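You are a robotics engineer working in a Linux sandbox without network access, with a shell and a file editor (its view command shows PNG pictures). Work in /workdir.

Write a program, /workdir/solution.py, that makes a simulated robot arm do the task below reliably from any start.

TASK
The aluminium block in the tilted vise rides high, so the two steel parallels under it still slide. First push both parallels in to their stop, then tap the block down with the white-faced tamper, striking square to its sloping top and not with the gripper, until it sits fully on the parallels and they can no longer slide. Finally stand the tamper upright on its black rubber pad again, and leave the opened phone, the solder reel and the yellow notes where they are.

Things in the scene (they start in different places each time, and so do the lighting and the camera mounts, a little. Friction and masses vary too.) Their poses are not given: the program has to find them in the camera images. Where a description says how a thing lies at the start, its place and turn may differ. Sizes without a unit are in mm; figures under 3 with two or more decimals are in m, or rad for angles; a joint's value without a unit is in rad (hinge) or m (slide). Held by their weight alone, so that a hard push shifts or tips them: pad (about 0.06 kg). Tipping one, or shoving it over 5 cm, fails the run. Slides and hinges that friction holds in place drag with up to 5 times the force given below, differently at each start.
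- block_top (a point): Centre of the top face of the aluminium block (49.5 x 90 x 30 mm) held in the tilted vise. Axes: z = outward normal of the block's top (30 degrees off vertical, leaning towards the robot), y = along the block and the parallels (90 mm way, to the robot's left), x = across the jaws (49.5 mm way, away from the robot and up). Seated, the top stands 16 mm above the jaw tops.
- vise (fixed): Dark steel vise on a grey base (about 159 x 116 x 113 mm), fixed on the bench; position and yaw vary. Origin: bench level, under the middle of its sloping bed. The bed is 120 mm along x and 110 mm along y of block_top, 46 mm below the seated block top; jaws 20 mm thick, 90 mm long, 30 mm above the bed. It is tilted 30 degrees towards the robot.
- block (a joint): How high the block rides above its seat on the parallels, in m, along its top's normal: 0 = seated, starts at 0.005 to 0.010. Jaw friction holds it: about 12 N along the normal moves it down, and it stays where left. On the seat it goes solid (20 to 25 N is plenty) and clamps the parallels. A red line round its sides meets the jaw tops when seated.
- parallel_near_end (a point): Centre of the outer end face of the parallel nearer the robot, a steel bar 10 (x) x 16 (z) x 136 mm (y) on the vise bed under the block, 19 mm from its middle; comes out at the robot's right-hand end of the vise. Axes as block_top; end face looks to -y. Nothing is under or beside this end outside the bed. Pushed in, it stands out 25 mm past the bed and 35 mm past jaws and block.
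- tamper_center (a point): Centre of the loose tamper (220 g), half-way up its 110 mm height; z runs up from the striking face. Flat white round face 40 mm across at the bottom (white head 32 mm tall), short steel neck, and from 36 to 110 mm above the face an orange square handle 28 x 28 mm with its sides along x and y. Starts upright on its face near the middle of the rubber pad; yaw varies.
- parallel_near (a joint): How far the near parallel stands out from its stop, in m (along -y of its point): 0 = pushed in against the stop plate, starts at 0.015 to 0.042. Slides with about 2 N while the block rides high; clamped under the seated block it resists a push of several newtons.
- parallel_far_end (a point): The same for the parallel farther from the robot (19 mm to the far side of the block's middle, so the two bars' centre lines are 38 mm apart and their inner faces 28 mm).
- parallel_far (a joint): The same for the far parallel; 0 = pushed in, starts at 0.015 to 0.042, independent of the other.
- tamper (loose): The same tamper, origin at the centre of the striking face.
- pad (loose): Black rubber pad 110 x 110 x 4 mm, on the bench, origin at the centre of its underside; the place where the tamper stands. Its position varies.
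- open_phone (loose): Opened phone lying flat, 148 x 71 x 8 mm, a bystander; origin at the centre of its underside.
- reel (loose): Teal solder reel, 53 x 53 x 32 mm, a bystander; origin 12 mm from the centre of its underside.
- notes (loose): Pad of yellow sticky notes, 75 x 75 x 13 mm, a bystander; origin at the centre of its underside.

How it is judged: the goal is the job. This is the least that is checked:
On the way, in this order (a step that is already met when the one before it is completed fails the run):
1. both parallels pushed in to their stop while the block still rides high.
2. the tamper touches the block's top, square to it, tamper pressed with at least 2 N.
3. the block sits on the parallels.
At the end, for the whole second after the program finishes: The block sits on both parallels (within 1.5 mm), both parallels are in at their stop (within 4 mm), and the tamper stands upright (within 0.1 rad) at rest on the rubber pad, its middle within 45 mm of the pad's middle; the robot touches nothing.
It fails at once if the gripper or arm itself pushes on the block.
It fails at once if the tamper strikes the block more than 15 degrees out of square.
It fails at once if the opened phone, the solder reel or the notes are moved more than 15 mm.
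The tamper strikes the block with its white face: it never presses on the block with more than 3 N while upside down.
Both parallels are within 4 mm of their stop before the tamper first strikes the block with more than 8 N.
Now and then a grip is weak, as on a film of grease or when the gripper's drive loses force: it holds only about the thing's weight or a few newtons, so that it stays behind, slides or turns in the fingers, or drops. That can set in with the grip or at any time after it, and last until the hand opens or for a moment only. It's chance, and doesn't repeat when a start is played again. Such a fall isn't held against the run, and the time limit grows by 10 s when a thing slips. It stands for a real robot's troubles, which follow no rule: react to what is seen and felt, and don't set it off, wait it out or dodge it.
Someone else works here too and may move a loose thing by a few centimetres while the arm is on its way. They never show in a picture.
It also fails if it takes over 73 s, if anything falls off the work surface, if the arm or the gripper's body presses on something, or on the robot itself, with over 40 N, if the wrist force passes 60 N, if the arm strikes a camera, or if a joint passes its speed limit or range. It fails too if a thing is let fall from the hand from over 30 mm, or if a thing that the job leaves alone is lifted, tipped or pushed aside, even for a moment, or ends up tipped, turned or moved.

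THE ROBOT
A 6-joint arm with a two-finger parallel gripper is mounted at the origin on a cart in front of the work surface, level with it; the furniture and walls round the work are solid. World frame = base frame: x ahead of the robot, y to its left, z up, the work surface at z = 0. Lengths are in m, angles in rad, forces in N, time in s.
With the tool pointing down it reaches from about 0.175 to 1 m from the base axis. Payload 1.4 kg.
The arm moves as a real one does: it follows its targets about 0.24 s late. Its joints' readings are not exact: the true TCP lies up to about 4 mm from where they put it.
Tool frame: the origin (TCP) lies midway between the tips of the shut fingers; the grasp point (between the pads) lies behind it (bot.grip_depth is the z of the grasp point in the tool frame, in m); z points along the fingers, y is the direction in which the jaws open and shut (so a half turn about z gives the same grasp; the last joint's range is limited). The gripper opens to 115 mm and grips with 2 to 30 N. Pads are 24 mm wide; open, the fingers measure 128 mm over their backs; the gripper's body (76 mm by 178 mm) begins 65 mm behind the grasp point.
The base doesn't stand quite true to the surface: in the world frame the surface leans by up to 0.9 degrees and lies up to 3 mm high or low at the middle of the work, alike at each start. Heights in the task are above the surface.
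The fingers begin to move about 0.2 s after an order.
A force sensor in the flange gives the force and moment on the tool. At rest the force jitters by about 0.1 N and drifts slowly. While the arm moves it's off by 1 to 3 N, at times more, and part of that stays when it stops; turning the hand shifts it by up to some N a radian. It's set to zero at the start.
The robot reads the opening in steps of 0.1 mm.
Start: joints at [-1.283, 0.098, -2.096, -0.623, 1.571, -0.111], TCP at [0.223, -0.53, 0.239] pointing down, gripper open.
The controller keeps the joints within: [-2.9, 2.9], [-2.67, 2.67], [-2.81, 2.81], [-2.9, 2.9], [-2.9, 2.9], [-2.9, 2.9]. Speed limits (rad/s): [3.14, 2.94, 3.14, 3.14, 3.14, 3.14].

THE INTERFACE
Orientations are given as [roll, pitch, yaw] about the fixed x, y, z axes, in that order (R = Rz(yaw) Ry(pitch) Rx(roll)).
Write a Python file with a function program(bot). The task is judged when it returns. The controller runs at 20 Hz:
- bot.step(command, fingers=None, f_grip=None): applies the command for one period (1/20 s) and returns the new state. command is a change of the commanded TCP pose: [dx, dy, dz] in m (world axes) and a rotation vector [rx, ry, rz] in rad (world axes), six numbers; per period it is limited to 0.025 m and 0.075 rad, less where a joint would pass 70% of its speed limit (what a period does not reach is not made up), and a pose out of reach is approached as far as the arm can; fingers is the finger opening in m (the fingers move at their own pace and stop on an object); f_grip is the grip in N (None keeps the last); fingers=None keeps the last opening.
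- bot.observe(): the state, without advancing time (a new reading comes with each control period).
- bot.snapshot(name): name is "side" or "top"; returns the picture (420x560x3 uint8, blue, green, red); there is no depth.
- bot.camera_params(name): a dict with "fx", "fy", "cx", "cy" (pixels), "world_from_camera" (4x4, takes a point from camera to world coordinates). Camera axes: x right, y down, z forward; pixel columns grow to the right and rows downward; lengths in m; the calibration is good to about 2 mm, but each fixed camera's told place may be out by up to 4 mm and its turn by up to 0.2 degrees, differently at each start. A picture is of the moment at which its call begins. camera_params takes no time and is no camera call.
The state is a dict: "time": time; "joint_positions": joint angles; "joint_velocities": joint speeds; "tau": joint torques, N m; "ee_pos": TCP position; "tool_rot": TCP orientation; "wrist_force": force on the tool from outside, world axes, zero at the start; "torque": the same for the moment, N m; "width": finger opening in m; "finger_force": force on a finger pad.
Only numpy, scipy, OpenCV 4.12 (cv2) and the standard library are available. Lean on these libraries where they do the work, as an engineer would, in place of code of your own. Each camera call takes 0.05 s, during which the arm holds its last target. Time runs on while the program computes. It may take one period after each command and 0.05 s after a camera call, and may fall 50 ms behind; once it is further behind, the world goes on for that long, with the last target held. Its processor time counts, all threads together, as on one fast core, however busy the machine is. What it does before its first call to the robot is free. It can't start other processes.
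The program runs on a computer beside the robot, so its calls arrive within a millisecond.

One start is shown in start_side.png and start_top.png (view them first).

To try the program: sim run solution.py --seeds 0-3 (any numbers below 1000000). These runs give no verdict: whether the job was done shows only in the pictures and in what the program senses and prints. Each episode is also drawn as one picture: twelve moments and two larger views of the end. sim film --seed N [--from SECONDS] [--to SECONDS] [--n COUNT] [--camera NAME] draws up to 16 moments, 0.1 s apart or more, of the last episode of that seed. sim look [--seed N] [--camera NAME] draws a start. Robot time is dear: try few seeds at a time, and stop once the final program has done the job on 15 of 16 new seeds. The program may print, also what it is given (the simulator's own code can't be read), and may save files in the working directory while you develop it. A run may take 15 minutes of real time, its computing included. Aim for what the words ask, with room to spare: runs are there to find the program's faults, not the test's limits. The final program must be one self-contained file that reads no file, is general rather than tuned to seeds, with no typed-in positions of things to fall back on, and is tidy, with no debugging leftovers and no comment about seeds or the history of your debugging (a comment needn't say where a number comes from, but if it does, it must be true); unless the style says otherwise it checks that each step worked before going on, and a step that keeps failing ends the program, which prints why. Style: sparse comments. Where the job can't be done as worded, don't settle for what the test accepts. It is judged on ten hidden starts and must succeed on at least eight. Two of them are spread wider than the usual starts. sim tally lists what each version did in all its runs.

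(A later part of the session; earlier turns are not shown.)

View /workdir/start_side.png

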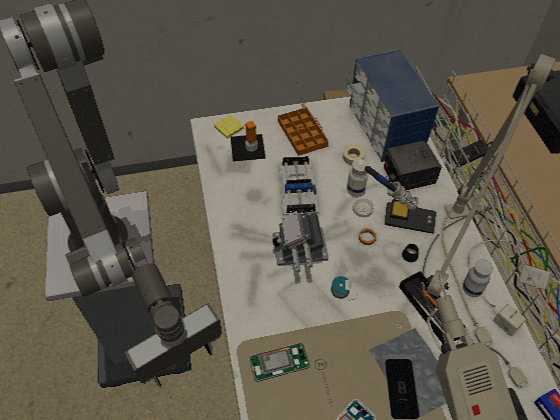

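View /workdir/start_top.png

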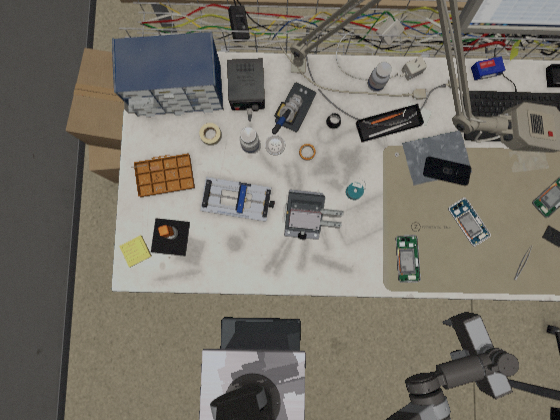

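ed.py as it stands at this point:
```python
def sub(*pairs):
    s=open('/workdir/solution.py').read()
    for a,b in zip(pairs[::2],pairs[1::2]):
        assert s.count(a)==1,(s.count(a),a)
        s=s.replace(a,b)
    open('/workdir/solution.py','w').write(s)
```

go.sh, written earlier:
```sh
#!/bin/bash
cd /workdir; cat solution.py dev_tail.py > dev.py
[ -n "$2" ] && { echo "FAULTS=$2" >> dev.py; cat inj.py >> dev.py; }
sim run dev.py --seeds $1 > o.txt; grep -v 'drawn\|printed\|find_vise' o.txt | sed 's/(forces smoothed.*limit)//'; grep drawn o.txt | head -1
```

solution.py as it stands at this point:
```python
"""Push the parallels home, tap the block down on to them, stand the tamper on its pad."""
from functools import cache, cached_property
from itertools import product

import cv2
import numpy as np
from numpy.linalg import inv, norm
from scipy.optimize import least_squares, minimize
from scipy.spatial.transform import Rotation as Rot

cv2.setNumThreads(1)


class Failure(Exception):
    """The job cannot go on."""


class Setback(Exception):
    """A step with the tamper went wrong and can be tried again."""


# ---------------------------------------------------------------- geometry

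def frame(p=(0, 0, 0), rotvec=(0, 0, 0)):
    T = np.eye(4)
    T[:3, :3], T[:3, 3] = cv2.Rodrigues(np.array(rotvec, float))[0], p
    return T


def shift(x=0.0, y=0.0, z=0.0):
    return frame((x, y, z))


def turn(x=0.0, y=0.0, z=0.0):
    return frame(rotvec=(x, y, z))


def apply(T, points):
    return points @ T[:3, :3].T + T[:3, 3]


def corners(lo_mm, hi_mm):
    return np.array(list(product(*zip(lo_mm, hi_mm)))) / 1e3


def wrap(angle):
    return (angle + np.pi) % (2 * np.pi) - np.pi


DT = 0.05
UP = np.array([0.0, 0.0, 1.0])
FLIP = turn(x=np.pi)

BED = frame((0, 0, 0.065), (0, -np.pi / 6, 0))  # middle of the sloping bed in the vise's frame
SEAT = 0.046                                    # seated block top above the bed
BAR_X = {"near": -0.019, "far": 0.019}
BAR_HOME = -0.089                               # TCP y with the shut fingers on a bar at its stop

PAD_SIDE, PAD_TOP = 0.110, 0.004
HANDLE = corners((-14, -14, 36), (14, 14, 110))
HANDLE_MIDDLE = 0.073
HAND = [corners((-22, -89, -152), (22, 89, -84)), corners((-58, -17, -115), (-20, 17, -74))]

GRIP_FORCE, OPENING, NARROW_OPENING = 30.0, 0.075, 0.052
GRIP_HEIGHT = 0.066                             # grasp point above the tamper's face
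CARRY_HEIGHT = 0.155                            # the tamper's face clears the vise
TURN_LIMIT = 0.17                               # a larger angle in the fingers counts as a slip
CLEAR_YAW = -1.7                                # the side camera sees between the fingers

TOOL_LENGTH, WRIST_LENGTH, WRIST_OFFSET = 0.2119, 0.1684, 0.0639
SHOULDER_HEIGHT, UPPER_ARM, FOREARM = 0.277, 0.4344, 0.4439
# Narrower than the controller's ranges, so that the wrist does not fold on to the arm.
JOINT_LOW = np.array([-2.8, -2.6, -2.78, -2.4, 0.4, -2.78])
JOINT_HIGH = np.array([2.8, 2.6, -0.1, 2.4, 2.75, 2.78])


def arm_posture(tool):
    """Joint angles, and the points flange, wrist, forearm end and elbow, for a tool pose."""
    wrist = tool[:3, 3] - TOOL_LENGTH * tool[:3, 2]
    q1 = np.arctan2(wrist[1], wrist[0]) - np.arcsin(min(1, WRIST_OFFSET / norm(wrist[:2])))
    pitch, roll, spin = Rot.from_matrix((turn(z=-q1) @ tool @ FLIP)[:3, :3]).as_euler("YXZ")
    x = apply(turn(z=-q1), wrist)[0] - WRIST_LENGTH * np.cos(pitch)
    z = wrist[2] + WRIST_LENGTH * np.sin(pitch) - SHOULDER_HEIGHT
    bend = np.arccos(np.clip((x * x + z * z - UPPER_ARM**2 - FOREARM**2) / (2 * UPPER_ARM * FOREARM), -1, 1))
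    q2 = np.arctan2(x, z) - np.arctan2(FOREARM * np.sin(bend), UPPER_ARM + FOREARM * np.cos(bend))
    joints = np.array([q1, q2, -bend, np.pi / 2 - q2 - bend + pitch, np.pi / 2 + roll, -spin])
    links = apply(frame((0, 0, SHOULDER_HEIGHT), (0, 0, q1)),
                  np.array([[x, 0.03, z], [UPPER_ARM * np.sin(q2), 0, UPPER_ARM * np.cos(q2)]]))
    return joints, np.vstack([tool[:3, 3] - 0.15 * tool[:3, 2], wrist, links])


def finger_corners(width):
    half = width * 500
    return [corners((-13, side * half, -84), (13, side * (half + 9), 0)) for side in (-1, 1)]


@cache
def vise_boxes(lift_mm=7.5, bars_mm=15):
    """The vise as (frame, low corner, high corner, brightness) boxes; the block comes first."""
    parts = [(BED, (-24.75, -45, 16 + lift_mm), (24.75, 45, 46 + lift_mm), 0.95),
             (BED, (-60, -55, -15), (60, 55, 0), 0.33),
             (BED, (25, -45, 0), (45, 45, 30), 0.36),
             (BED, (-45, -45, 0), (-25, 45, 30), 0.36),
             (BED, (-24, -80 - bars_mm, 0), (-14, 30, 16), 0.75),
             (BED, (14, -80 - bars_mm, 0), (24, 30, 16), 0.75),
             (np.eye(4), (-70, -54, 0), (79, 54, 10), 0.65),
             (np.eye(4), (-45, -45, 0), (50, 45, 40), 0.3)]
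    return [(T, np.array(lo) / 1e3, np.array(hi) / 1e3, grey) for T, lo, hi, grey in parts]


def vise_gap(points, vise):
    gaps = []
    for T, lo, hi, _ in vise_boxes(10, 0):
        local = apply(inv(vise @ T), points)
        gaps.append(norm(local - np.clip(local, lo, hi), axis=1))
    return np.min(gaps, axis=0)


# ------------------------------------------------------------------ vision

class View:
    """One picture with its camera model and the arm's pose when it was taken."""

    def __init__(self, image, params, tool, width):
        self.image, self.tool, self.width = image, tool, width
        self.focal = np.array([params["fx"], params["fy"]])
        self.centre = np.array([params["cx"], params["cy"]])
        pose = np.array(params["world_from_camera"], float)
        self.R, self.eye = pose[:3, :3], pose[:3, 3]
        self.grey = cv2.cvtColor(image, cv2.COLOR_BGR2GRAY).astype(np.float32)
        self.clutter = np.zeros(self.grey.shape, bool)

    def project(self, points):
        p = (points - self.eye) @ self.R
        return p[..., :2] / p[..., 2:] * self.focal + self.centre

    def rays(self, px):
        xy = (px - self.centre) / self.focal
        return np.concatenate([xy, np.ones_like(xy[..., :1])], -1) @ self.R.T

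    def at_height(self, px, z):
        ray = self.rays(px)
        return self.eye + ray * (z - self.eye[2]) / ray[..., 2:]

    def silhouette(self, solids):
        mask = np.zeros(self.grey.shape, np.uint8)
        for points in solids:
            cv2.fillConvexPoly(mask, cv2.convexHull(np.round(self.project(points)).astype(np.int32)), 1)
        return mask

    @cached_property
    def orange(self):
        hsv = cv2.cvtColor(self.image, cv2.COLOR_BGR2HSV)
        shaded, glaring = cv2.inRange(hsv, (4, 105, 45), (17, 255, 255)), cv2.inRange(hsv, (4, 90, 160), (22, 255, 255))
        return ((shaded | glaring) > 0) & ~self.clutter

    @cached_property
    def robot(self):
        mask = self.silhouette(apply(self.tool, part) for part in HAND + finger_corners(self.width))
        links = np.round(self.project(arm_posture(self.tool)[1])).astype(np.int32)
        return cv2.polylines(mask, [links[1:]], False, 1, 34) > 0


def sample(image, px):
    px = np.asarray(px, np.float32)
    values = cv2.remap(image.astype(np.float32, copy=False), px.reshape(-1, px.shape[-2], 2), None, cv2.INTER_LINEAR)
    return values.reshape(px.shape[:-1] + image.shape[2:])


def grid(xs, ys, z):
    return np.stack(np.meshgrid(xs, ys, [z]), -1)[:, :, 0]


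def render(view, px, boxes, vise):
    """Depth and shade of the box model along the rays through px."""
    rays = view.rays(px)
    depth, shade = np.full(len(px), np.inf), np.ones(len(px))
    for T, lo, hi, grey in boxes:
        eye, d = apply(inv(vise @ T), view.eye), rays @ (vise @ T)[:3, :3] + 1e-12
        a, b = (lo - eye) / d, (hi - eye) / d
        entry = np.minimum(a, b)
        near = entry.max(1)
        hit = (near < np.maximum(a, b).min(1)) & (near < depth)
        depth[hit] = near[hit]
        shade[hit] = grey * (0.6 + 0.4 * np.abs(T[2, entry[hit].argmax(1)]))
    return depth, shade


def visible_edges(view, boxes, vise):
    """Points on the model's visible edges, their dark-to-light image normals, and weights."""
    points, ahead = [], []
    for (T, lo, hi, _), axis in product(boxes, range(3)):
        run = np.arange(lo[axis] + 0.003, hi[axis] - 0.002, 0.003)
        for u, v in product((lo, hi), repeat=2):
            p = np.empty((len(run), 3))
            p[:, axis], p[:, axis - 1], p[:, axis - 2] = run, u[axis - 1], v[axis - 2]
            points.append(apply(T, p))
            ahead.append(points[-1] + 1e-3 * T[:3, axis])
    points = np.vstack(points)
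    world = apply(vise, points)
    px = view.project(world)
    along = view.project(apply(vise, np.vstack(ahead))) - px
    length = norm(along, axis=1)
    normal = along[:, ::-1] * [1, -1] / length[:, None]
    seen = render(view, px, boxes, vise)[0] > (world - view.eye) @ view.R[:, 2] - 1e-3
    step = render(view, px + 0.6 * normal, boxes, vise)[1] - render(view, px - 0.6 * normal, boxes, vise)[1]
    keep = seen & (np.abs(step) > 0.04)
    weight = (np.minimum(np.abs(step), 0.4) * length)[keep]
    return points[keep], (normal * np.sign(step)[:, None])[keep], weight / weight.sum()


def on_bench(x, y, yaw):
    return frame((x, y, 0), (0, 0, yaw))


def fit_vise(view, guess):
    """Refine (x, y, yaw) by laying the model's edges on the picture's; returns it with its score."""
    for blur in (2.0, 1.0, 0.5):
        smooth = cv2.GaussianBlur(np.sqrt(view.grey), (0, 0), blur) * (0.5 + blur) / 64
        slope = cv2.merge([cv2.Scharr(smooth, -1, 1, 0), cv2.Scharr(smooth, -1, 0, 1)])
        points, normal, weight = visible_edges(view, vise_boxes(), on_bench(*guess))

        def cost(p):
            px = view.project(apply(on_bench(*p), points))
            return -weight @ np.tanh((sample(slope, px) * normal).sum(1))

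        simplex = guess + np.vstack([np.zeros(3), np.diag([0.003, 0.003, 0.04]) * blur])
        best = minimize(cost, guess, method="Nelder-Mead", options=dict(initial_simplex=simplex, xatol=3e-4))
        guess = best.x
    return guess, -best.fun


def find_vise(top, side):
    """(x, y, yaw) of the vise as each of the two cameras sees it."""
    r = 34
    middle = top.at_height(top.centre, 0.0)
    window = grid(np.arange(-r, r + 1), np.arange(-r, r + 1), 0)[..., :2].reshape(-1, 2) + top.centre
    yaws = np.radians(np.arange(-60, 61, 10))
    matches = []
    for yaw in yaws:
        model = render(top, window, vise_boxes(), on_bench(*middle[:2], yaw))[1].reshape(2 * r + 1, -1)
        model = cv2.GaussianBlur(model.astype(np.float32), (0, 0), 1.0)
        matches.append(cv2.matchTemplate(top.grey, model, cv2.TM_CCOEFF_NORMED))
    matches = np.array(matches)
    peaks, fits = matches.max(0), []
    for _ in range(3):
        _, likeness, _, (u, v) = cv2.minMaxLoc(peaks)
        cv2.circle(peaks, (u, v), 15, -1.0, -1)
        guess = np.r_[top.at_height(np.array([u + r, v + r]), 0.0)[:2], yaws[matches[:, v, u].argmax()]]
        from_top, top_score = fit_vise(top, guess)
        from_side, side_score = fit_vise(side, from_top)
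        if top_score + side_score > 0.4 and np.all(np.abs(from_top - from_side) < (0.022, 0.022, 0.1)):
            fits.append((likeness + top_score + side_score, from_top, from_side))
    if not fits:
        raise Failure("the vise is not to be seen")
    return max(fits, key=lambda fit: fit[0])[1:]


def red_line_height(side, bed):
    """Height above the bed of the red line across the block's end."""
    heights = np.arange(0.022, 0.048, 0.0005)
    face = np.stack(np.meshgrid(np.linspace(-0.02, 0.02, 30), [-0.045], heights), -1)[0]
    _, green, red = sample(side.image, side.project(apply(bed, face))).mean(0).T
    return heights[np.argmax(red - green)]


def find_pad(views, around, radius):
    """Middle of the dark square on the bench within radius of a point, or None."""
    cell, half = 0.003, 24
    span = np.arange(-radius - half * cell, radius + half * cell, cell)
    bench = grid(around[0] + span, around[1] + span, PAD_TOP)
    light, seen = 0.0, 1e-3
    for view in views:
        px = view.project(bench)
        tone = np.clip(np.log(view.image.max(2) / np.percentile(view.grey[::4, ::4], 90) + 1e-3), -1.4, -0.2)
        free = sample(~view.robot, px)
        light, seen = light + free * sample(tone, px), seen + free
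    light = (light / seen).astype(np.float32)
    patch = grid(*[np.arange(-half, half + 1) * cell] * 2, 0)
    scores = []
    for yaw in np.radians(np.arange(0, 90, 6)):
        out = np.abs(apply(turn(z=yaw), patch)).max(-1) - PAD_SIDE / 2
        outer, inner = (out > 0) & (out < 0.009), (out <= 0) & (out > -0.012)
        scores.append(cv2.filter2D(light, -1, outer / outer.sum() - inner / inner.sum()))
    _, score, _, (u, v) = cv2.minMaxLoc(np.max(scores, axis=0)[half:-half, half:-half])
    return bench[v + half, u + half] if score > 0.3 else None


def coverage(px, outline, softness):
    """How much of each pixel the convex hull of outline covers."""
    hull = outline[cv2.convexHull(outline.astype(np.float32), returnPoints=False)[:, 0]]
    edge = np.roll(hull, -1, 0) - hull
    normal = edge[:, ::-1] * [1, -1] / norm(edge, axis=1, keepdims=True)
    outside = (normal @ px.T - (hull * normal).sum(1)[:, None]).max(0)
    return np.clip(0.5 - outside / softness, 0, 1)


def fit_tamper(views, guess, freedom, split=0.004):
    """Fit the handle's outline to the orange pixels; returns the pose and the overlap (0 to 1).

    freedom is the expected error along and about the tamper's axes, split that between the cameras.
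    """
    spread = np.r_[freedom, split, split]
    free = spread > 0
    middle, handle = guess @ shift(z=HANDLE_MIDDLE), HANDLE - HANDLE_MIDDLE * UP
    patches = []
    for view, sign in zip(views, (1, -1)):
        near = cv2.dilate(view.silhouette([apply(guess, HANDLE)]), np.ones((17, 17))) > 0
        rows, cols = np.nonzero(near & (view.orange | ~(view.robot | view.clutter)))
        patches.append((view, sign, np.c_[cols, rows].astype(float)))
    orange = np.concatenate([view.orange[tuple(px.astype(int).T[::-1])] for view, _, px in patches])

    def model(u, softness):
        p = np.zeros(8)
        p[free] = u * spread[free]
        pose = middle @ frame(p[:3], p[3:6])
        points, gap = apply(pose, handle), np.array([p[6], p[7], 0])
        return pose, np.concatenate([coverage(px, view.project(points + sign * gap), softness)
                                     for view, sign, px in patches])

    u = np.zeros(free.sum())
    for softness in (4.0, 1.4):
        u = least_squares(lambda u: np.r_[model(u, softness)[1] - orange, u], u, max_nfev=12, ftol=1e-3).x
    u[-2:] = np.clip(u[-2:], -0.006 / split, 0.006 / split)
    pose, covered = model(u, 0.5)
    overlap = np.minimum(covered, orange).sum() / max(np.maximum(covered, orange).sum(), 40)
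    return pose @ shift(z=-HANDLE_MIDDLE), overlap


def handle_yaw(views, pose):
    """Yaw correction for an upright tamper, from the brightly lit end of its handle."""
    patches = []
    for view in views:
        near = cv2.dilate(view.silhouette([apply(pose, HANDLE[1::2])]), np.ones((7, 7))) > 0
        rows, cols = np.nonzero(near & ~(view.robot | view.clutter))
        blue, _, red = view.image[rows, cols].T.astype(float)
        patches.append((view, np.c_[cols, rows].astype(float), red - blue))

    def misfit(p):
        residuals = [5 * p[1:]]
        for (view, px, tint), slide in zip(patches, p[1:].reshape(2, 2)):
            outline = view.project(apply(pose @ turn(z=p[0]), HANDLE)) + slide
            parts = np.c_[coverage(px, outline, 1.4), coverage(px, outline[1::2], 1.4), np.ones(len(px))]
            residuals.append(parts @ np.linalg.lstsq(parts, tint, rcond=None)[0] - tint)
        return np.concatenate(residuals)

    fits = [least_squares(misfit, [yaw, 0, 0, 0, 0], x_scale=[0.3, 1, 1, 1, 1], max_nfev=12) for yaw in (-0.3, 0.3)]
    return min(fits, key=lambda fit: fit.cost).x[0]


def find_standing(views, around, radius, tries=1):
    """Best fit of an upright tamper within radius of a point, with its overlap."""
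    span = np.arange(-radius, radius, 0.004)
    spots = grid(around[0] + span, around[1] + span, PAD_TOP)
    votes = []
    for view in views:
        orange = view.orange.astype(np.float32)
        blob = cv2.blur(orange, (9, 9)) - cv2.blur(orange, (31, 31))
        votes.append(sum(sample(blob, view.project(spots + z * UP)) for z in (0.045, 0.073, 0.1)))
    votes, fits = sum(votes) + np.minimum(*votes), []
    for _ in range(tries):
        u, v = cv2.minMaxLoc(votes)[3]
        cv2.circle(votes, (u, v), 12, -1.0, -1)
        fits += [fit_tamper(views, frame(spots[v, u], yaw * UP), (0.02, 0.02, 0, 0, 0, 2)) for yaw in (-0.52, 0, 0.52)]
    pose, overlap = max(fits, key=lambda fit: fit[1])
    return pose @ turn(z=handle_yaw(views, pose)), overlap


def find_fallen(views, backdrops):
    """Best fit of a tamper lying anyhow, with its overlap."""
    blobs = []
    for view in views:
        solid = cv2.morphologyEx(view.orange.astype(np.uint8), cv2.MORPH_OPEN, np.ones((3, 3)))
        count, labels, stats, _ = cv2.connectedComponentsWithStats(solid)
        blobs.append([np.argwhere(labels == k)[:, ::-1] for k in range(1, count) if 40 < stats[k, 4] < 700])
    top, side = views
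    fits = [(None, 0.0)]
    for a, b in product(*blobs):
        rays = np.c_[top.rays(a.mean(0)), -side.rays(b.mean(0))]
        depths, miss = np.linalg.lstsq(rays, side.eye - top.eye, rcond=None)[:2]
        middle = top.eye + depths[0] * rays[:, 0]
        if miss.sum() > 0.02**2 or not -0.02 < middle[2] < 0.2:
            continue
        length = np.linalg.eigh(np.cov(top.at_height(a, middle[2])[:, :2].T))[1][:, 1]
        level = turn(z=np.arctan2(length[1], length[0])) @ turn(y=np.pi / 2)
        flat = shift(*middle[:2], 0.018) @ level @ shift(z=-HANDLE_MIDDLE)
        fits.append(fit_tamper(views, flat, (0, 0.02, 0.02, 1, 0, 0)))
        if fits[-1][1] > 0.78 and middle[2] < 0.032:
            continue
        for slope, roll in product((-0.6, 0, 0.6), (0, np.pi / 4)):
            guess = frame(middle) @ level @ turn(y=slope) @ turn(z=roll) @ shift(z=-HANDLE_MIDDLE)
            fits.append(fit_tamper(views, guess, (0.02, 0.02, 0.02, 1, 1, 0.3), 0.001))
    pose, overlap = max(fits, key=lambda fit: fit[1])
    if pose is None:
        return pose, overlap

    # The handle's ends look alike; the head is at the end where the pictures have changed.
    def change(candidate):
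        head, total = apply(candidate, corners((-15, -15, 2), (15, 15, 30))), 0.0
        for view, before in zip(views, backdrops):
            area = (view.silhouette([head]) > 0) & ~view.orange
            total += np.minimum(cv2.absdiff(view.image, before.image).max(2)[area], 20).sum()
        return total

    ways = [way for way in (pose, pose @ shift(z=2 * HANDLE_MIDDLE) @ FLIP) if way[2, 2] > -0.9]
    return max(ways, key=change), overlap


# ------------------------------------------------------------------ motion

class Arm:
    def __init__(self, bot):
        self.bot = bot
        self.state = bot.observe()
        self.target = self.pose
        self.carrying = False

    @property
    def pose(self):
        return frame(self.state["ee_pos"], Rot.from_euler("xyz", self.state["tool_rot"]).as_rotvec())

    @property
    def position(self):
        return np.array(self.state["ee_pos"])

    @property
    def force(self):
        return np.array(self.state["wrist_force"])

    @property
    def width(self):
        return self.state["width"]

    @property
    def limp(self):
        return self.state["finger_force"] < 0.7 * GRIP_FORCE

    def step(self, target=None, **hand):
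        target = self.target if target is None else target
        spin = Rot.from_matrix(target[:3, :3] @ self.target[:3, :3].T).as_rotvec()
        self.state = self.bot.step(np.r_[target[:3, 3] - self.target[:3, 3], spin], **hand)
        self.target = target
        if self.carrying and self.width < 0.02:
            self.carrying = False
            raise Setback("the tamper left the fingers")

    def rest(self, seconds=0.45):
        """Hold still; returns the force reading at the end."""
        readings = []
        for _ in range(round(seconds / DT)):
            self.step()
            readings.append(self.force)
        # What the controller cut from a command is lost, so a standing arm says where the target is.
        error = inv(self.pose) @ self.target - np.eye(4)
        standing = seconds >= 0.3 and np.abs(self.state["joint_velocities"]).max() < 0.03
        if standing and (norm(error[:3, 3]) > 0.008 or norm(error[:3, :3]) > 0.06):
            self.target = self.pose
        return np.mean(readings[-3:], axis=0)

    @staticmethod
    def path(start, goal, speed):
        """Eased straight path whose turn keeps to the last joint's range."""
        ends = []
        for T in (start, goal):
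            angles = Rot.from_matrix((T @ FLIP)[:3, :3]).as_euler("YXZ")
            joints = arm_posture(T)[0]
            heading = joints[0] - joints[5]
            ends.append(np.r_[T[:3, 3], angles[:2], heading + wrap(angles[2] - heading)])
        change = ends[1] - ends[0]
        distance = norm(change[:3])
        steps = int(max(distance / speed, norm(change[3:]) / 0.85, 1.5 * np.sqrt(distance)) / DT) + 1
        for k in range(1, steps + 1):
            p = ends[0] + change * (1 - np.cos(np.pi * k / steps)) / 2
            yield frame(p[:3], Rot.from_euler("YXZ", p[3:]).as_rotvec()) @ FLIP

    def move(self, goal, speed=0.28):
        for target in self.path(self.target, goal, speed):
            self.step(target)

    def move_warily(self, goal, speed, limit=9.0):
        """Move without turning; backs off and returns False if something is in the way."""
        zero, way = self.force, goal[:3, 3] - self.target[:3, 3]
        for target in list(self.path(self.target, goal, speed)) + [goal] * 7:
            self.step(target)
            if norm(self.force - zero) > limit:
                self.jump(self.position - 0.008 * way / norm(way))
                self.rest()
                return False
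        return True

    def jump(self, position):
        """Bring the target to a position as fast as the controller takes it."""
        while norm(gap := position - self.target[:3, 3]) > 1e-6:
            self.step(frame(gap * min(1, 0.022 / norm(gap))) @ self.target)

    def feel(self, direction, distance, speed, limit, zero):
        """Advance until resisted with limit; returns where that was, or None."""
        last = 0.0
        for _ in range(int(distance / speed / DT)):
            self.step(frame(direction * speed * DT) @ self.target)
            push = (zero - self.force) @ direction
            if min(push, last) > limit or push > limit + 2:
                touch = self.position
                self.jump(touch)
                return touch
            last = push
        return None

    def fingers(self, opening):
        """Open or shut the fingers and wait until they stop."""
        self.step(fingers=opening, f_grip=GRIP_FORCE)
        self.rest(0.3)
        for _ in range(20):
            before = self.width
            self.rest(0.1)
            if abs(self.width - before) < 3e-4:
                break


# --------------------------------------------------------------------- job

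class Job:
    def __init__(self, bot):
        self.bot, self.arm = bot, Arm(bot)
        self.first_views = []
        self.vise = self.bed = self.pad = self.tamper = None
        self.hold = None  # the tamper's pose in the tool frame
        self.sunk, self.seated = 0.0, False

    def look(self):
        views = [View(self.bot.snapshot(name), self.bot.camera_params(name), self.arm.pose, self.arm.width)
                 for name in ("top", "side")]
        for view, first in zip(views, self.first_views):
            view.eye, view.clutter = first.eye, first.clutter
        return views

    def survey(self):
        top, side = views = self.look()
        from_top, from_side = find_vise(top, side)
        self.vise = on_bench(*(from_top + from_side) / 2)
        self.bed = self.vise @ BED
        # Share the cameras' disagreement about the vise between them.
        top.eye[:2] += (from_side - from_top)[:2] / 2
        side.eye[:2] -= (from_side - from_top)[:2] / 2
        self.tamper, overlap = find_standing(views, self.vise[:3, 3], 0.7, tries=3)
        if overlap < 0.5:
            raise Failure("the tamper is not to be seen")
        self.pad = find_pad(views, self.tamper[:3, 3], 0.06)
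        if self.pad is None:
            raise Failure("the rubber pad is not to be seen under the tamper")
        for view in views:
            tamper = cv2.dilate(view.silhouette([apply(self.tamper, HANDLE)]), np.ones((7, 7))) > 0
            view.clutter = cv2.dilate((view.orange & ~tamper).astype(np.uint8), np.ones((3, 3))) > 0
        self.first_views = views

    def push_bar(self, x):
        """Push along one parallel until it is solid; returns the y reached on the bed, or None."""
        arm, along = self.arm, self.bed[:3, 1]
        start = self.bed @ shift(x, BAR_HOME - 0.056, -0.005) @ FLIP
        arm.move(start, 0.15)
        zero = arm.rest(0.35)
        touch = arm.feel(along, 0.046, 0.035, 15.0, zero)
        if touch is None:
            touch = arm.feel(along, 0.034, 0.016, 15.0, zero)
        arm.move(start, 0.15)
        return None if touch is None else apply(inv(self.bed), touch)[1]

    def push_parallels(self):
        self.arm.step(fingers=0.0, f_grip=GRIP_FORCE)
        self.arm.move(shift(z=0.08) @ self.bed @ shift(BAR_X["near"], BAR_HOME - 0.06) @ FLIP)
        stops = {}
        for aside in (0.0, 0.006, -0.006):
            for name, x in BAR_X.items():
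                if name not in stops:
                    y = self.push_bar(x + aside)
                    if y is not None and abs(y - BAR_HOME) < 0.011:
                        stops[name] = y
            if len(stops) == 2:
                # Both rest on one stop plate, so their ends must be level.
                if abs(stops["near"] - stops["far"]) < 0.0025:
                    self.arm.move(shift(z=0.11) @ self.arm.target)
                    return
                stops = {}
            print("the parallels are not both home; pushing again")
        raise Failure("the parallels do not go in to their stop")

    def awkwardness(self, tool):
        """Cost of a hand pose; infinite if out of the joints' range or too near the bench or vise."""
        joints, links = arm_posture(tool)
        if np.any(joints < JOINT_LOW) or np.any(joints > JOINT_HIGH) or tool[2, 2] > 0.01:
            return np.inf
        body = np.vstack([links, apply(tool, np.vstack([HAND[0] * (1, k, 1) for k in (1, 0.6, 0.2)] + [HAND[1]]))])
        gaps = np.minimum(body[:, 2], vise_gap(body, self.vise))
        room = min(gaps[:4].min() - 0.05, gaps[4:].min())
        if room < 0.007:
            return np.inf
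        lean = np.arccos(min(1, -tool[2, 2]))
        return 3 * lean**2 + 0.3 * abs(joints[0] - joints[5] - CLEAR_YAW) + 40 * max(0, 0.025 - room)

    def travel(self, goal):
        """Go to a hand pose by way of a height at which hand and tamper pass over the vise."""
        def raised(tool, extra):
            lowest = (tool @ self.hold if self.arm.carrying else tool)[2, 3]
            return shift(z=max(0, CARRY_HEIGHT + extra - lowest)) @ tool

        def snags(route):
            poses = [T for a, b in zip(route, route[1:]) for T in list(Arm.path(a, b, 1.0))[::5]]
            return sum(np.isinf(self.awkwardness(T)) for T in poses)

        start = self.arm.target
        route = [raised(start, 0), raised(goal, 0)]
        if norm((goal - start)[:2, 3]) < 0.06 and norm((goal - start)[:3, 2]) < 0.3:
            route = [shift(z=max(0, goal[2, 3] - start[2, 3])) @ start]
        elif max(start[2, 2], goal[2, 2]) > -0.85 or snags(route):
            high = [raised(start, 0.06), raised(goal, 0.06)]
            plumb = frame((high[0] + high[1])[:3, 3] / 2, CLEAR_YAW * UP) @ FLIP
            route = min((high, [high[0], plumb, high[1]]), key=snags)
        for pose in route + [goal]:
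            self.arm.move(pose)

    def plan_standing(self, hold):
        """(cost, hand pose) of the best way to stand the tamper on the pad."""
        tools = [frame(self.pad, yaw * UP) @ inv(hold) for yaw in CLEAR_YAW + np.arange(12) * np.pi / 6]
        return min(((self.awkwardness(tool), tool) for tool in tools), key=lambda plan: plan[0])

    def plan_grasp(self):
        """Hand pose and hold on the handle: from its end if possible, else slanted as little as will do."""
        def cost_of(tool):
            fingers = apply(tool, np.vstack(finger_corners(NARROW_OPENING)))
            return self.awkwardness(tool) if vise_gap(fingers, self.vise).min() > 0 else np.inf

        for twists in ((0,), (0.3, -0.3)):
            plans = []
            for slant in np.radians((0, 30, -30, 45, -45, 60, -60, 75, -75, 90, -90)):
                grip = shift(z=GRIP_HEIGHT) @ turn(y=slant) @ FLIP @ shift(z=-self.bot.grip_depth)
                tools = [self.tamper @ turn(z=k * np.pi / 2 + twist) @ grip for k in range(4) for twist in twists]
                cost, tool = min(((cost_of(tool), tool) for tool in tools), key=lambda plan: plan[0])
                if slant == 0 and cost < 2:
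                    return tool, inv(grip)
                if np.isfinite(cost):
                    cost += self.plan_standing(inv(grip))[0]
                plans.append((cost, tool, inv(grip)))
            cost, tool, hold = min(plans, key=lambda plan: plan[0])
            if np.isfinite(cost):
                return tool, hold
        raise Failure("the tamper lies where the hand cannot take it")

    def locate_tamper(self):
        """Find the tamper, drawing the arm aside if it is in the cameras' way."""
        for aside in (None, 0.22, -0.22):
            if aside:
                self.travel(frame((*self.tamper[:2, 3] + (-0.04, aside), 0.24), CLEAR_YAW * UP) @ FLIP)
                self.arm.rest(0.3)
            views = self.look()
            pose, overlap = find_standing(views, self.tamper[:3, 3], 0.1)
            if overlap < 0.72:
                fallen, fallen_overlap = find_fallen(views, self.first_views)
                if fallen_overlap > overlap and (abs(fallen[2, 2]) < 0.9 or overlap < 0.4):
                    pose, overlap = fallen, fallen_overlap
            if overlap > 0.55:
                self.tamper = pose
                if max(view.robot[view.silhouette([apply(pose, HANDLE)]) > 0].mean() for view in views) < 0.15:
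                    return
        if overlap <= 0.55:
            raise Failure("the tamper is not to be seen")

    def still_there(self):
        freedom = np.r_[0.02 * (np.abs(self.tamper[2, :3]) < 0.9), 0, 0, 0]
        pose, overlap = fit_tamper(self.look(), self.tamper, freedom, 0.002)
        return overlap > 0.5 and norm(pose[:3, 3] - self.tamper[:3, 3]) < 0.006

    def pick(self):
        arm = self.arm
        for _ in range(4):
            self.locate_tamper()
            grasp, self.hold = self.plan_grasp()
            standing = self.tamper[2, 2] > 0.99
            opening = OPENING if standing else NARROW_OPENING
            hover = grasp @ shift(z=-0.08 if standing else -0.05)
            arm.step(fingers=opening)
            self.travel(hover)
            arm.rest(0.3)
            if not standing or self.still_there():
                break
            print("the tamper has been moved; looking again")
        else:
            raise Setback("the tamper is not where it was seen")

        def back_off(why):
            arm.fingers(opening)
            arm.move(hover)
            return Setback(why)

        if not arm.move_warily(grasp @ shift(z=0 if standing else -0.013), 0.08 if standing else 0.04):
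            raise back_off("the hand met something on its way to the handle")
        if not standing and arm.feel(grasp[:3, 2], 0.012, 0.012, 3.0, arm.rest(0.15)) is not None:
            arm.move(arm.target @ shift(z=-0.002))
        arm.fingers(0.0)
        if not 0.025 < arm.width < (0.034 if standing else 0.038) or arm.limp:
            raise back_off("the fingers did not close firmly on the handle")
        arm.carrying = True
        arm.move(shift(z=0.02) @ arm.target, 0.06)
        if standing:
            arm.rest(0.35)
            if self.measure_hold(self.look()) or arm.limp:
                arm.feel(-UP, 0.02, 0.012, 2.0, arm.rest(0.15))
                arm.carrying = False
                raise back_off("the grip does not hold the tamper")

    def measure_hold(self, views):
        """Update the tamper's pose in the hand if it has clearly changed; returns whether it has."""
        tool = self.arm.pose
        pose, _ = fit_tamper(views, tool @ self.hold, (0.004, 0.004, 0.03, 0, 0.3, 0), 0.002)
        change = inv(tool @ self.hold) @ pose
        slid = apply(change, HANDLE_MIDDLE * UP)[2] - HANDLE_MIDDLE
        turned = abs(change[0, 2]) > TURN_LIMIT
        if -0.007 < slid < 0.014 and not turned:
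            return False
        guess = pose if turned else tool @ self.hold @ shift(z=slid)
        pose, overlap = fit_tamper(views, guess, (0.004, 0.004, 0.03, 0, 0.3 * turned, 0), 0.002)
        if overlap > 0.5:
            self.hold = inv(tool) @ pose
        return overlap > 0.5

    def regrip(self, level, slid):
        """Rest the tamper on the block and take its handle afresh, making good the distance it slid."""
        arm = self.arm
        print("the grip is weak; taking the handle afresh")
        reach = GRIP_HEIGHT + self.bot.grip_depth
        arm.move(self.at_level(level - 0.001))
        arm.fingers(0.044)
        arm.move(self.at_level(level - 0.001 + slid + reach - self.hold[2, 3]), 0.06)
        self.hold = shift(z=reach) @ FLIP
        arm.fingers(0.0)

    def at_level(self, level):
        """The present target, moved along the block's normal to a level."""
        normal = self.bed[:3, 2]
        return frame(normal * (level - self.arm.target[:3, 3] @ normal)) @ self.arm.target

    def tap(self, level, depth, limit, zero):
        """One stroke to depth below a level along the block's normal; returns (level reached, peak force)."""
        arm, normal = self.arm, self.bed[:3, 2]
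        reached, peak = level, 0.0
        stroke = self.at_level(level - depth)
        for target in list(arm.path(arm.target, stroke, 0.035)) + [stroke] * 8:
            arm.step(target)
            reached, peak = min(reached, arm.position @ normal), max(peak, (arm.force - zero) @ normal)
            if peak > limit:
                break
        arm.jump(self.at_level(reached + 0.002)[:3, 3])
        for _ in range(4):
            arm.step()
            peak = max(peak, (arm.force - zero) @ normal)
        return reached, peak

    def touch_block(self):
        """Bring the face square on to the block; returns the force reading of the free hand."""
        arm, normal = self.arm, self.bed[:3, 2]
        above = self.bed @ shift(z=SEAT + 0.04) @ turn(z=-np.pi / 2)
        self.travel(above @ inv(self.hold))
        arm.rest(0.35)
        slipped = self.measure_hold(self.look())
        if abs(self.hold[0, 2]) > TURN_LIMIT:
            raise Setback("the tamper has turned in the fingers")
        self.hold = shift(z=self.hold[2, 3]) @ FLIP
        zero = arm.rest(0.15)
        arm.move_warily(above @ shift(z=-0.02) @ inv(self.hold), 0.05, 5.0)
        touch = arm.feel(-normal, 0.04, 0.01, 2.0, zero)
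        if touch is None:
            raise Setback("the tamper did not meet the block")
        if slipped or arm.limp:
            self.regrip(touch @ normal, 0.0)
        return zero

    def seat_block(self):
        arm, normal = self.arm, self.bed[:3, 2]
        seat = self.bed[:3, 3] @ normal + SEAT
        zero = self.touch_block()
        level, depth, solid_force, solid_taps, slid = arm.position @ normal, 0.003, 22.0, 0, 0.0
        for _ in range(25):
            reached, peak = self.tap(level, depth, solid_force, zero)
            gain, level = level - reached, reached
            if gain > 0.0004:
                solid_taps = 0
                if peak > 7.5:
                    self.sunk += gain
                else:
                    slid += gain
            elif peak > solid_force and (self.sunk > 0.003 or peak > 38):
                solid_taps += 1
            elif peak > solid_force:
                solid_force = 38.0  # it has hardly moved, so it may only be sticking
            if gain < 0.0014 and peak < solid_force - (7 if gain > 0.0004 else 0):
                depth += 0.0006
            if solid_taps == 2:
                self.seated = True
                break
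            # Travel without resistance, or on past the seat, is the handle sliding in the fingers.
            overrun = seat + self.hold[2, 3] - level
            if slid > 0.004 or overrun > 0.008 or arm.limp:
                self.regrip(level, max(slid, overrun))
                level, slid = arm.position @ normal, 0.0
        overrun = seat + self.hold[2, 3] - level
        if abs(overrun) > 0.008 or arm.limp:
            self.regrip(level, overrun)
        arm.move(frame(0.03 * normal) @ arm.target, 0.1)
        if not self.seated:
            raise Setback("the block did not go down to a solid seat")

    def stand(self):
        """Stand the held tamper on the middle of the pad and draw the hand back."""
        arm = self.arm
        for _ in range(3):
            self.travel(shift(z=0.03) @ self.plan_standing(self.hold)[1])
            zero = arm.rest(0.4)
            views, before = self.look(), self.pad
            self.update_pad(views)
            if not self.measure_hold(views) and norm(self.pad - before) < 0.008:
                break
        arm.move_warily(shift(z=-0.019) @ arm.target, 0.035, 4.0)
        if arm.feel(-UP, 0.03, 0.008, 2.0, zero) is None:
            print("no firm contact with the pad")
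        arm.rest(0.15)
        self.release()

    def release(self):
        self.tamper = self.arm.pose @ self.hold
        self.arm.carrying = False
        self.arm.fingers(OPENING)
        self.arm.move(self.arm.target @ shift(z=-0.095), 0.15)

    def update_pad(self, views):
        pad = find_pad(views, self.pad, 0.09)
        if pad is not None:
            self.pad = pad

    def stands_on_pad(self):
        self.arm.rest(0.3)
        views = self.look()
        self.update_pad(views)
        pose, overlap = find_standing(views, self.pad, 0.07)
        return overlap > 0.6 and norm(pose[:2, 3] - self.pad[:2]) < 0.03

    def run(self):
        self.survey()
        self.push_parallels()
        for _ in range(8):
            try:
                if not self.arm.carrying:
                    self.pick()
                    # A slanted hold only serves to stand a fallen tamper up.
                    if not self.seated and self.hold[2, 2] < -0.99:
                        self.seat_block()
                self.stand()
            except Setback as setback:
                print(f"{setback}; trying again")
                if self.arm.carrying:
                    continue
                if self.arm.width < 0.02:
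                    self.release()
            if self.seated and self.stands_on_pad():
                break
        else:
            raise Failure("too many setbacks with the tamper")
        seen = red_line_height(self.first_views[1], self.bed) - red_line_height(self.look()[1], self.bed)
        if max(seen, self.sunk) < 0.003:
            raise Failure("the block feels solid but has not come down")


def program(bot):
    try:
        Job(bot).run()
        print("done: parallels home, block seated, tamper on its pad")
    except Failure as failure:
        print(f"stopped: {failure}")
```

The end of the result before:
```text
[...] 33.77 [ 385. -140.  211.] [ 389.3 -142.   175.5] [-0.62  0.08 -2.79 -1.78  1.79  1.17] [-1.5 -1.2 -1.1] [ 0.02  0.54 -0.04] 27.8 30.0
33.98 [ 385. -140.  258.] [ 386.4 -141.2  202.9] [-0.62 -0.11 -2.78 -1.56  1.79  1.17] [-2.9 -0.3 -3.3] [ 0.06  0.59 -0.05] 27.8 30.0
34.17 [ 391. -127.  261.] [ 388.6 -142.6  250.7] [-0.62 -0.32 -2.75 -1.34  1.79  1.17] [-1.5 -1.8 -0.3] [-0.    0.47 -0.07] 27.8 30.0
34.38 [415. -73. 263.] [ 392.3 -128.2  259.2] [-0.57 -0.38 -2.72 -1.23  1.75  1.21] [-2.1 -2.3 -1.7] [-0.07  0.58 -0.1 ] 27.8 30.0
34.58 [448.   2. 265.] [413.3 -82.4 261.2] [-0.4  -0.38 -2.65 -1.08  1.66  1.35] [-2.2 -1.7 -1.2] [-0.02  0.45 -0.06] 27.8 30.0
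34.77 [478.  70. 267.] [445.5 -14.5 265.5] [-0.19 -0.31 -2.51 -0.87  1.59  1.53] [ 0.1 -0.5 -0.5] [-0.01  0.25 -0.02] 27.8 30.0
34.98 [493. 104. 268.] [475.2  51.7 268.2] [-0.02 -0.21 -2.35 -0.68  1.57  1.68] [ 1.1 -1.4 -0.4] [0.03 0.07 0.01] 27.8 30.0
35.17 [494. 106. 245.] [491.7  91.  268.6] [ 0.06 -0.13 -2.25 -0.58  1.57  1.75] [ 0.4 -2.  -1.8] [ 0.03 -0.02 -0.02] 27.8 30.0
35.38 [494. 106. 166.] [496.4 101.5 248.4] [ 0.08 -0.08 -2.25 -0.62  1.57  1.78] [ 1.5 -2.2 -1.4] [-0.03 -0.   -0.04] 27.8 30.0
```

```bash
cd /workdir; python3 - <<'E'
from ed import sub
s=open('solution.py').read()
def between(a,b): return s[s.index(a):s.index(b)]
sub(between('    def plan_standing(','    def still_there('),'''    def cheapest(self, tools):
        return min(((self.awkwardness(tool), tool) for tool in tools), key=first, default=(np.inf, None))

    def plan_setting_down(self, hold):
        """(cost, hand pose) for standing the tamper on the pad, or laying it there if the hold forbids that."""
        stance = np.eye(4) if hold[2, 2] < 0.25 else LYING
        return self.cheapest(frame(self.pad, yaw * UP) @ stance @ inv(hold)
                             for yaw in CLEAR_YAW + np.arange(12) * np.pi / 6)

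    def plan_tapping(self):
        """Slant of the grasp and the tamper's pose above the block; a vise close to the robot needs a slant."""
        for slant, yaw in ((0, -np.pi / 2), (0.35, 0), (-0.35, 0), (0.52, 0), (-0.52, 0)):
            above = self.bed @ shift(z=SEAT + 0.04) @ turn(z=yaw)
            if np.isfinite(self.awkwardness(above @ self.grip_pose(slant))):
                return slant, above
        raise Failure("the block is out of the arm's reach")

    def grip_pose(self, slant):
        """The hand's pose in the tamper's frame."""
        return shift(z=GRIP_HEIGHT) @ turn(y=slant) @ FLIP @ shift(z=-self.bot.grip_depth)

    def plan_grasp(self, standing):
        """Hand pose on the handle, and the hold that results."""
        def clear(tool):
            fingers = apply(tool, np.vstack(finger_corners(NARROW_OPENING)))
            return tool[2, 2] < -0.6 and vise_gap(fingers, self.vise).min() > 0

        to_stand, to_shift = np.radians([0, 30, 45, 60, 75, 90]), np.radians([120, 135])
        choices = [(np.r_[slants, -slants], twists) for slants in (to_stand, to_shift) for twists in ([0], [0.3, -0.3])]
        for slants, twists in [([self.slant], [0])] if standing else choices:
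            plans = []
            for grip in map(self.grip_pose, slants):
                tools = (self.tamper @ turn(z=k * np.pi / 2 + twist) @ grip for k in range(4) for twist in twists)
                cost, tool = self.cheapest(filter(clear, tools))
                if np.isfinite(cost):
                    plans.append((cost + self.plan_setting_down(inv(grip))[0], tool, inv(grip)))
            if plans and np.isfinite(min(map(first, plans))):
                return min(plans, key=first)[1:]
        raise Failure("the tamper is where the hand cannot take it")

    def locate_tamper(self):
        """Find the tamper, drawing the arm aside if it is in the cameras' way."""
        for aside in (None, 0.22, -0.22):
            if aside:
                self.travel(frame((*self.tamper[:2, 3] + (-0.04, aside), 0.24), CLEAR_YAW * UP) @ FLIP)
                self.arm.rest(0.3)
            views = self.look()
            pose, overlap = find_standing(views, self.tamper[:3, 3], 0.1)
            if overlap < 0.74:
                fallen, fallen_overlap = find_fallen(views, self.first_views)
                if fallen_overlap > overlap and (fallen[2, 2] < 0.9 or overlap < 0.4):
                    pose, overlap = fallen, fallen_overlap
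            if overlap > 0.55:
                self.tamper = pose
                whole = apply(pose, corners((-20, -20, 0), (20, 20, 110)))
                if max(view.robot[view.silhouette([whole]) > 0].mean() for view in views) < 0.05:
                    return
        if overlap <= 0.55:
            raise Failure("the tamper is not to be seen")

''',
'from itertools import product\n','from itertools import product\nfrom operator import itemgetter\n',
'cv2.setNumThreads(1)\n','cv2.setNumThreads(1)\nfirst, second = itemgetter(0), itemgetter(1)\n',
'HANDLE_MIDDLE = 0.073\n','HANDLE_MIDDLE = 0.073\nLYING = shift(z=0.018) @ turn(y=np.pi / 2) @ shift(z=-HANDLE_MIDDLE)\n',
between('        level = turn(z=np.arctan2(length','    if pose is None:'),'''        heading = np.arctan2(length[1], length[0])
        fits.append(fit_tamper(views, on_bench(*middle[:2], heading) @ LYING, (0, 0.02, 0.02, 1, 0, 0)))
        if fits[-1][1] > 0.72 and middle[2] < 0.035:
            continue
        for slope, roll in product((-0.6, 0, 0.6), (0, np.pi / 4)):
            guess = frame(middle, heading * UP) @ turn(y=np.pi / 2 + slope) @ turn(z=roll) @ shift(z=-HANDLE_MIDDLE)
            pose, overlap = fit_tamper(views, guess, (0.02, 0.02, 0.02, 1, 1, 0.3), 0.001)
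            if apply(pose, HANDLE)[:, 2].min() > -0.008:
                fits.append((pose, overlap))
    pose, overlap = max(fits, key=second)
''',
'''        for view, first in zip(views, self.first_views):
            view.eye, view.clutter = first.eye, first.clutter''','''        for view, earlier in zip(views, self.first_views):
            view.eye, view.clutter = earlier.eye, earlier.clutter''',
'''        self.hold = None  # the tamper's pose in the tool frame
''','''        self.slant = self.above_block = None
        self.hold = None  # the tamper's pose in the tool frame
''',
'''        self.first_views = views
''','''        self.first_views = views
        self.slant, self.above_block = self.plan_tapping()
''',
'''        zero = arm.rest(0.35)
        touch = arm.feel(along''','''        zero = arm.rest(0.35)
        arm.move(start, 0.05)
        touch = arm.feel(along''',
'''    def pick(self):
''','''    def pick(self):
        """Take the tamper by its handle; returns whether it was standing."""
''',
'''            grasp, self.hold = self.plan_grasp()
            standing = self.tamper[2, 2] > 0.99
''','''            standing = self.tamper[2, 2] > 0.95
            grasp, self.hold = self.plan_grasp(standing)
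''',
'''shift(z=-0.08 if standing else -0.05)''','shift(z=-0.08)',
'0.08 if standing else 0.04)','0.08 if standing else 0.05)',
'''                raise back_off("the grip does not hold the tamper")
''','''                raise back_off("the grip does not hold the tamper")
        return standing
''',
between('    def regrip(','    def at_level('),'''    def reach(self):
        """Height of the TCP above the tamper's face, along the tamper."""
        return inv(self.hold)[2, 3]

    def regrip(self, level, slid):
        """Rest the tamper on the block and take its handle afresh, making good the distance it slid."""
        arm = self.arm
        self.hold = self.hold @ shift(z=slid)
        if self.slant:
            # No finger lies downhill of the handle, so the hand cannot open here.
            arm.move(self.at_level(level + 0.03), 0.1)
            raise Setback("the grip is weak")
        print("the grip is weak; taking the handle afresh")
        face = level - 0.001 - self.reach()
        arm.move(self.at_level(face + self.reach()))
        arm.fingers(0.044)
        self.hold = inv(self.grip_pose(0))
        arm.move(self.at_level(face + self.reach()), 0.06)
        arm.fingers(0.0)

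''',
between('        above = self.bed @ shift(z=SEAT + 0.04) @ turn(z=-np.pi / 2)','        touch = arm.feel(-normal'),'''        self.travel(self.above_block @ inv(self.hold))
        zero, planned = arm.rest(0.45), self.hold
        slipped = self.measure_hold(self.look())
        change = inv(planned) @ self.hold
        if abs(change[0, 2]) > TURN_LIMIT:
            raise Setback("the tamper has turned in the fingers")
        self.hold = planned @ shift(z=change[2, 3])
        arm.move_warily(self.above_block @ shift(z=-0.02) @ inv(self.hold), 0.05, 5.0)
''',
'''            overrun = seat + self.hold[2, 3] - level
            if slid''','''            overrun = seat + self.reach() - level
            if slid''',
'overrun = seat + self.hold[2, 3] - level','overrun = seat + self.reach() - level',
'''    def stand(self):
        """Stand the held tamper on''','''    def set_down(self):
        """Put the held tamper on''',
'self.plan_standing(self.hold)','self.plan_setting_down(self.hold)',
between('                    self.pick()\n','            except Setback'),'''                    # A fallen tamper is stood on the pad before it is used.
                    if self.pick() and not self.seated:
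                        self.seat_block()
                self.set_down()
''')
s=open('solution.py').read().replace('key=lambda fit: fit[0]','key=first').replace('key=lambda fit: fit[1]','key=second'); open('solution.py','w').write(s)
E
./go.sh 1,7,12 "{'r_417529':('open',1.6,.5),'r_398815':('open',1.0,.5)}"
```

```text
seed 1: ran (73.43 s, 1.12 s of it while the program computed)
  peaks : {'wrist_N': 29.15, 'joint_speed': 0.58}
    r_417529
      0.0 find_standing [0.4854 0.1779] 1.19 0.89
      0.0 find_pad [0.4764 0.1959 0.004 ]
      6.5 push_bar -88.7
     10.1 push_bar -88.5
     10.6 find_standing [0.4853 0.1778] 1.19 0.89
     14.1 fit_tamper [0.5 0.6 0. ] turn 0.00 ov 0.89
     16.9 fit_tamper [ 0.2 -1.1  0.1] turn 0.05 ov 0.98
     16.9 pick w 27.9 f 29.9
     17.8 INJECT ('open', 1.6, 0.5)
    the tamper left the fingers; trying again
     20.2 release [ 0.4998 -0.0639  0.1544]
     20.2 find_standing [ 0.4381 -0.1517] -0.15 0.65
     20.2 find_fallen (array([ 0.4556, -0.0561,  0.018 ]), array([-0.1771, -0.9842, -0.    ]), array([-1.,  0.])) 0.91
     26.0 pick w 31.5 f 27.7
     28.8 find_pad [0.4674 0.2079 0.004 ]
     28.8 fit_tamper [ 3.2 -2.3  7.7] turn -0.03 ov 0.83
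     29.6 find_pad [0.4674 0.2079 0.004 ]
     29.6 fit_tamper [ 3.  -2.5  7.9] turn -0.09 ov 0.82
     32.8 release [0.4775 0.2798 0.0309]
     32.8 find_standing [0.4554 0.1675] -0.12 0.60
     32.8 find_fallen (array([0.4712, 0.2762, 0.018 ]), array([-0.1549, -0.9879, -0.    ]), array([-1., -0.])) 0.87
     39.9 pick w 27.9 f 29.9
     43.5 find_pad [0.4674 0.2079 0.004 ]
     43.5 fit_tamper [-0.6 -1.1 -4. ] turn 0.09 ov 0.92
     47.6 release [0.468  0.2073 0.0062]
     47.6 find_standing [0.4664 0.2107] -0.13 0.87
     49.9 fit_tamper [-0.   0.7  0. ] turn 0.00 ov 0.86
     52.8 fit_tamper [ 0.2 -1.5 -1. ] turn 0.08 ov 0.94
     52.8 pick w 27.9 f 29.8
     55.5 fit_tamper [-1.6 -1.4  4.3] turn 0.04 ov 0.95
     64.7 seat_block sunk 7.9
     67.3 find_pad [0.4674 0.2079 0.004 ]
     67.3 fit_tamper [ 0.2 -1.5  0.9] turn 0.08 ov 0.96
     71.5 release [0.4679 0.2072 0.0051]
     71.8 find_pad [0.4674 0.2079 0.004 ]
     71.8 find_standing [0.4657 0.2086] -0.13 0.86
     71.8 red_line_height 39.5
     71.8 red_line_height 31.5
    done: parallels home, block seated, tamper on its pad
    taps 9.1/12N 7.6/11N 6.0/10N 4.4/11N 2.9/11N 2.1/18N 2.0/23N 2.0/23N
seed 7: ran (35.63 s, 0.72 s of it while the program computed)
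  peaks : {'wrist_N': 49.22, 'joint_speed': 0.54}
    r_419343
      0.0 find_standing [0.4997 0.1059] -0.27 0.87
      0.0 find_pad [0.4937 0.1059 0.004 ]
      6.0 push_bar -88.4
      9.7 push_bar -88.3
     10.2 find_standing [0.4999 0.1059] -0.26 0.87
     13.2 fit_tamper [-0.8  2.9  0. ] turn 0.00 ov 0.90
     16.0 fit_tamper [-0.1 -3.   1.7] turn 0.04 ov 0.96
     16.0 pick w 27.9 f 29.8
     19.3 fit_tamper [-0.7  0.5  3.7] turn 0.13 ov 0.96
     26.4 seat_block sunk 7.0
     29.5 find_pad [0.4937 0.1029 0.004 ]
     29.5 fit_tamper [-0.1 -2.   0.8] turn 0.04 ov 0.94
     33.7 release [0.4943 0.1053 0.0051]
     34.0 find_pad [0.4937 0.1029 0.004 ]
     34.0 find_standing [0.4917 0.1072] -0.14 0.87
     34.0 red_line_height 40.0
     34.0 red_line_height 32.5
    done: parallels home, block seated, tamper on its pad
    taps 11.4/11N 9.7/11N 7.9/11N 6.2/18N 5.9/43N 5.6/51N
seed 12: ran (45.48 s, 0.88 s of it while the program computed)
  peaks : {'wrist_N': 27.02, 'joint_speed': 0.6}
    r_398815
      0.0 find_standing [0.4969 0.1488] -0.39 0.84
      0.0 find_pad [0.4879 0.1278 0.004 ]
      6.2 push_bar -88.4
      9.9 push_bar -88.2
     10.4 find_standing [0.4969 0.1488] -0.39 0.84
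     13.4 fit_tamper [-1.   0.4  0. ] turn 0.00 ov 0.84
     16.3 fit_tamper [ 1.1 -3.8  2. ] turn 0.04 ov 0.94
     16.3 pick w 27.9 f 29.9
     16.5 INJECT ('open', 1.0, 0.5)
    the tamper left the fingers; trying again
     19.0 release [0.504  0.1204 0.1535]
     19.0 find_standing [0.4929 0.151 ] -0.36 0.87
     20.7 find_standing [0.4926 0.1513] -0.43 0.84
     22.4 fit_tamper [-0.4  1.2  0. ] turn 0.00 ov 0.82
     25.2 fit_tamper [ 0.9 -3.6  1.4] turn 0.06 ov 0.92
     25.2 pick w 27.9 f 29.9
     27.9 fit_tamper [-1.9 -2.   6.2] turn 0.01 ov 0.93
     36.9 seat_block sunk 8.3
     39.4 find_pad [0.4849 0.1278 0.004 ]
     39.4 fit_tamper [ 0.1 -3.9  2.6] turn 0.02 ov 0.95
     43.6 release [0.4882 0.127  0.0053]
     43.9 find_pad [0.4849 0.1278 0.004 ]
     43.9 find_standing [0.4832 0.1306] -0.12 0.89
     43.9 red_line_height 40.5
     43.9 red_line_height 31.5
    done: parallels home, block seated, tamper on its pad
    taps 8.3/11N 6.8/11N 5.4/12N 3.8/12N 2.2/11N 1.0/15N 0.9/27N 0.9/27N
3 run
seed 1 drawn, picture: /workdir/pics/film_40_1.png
```

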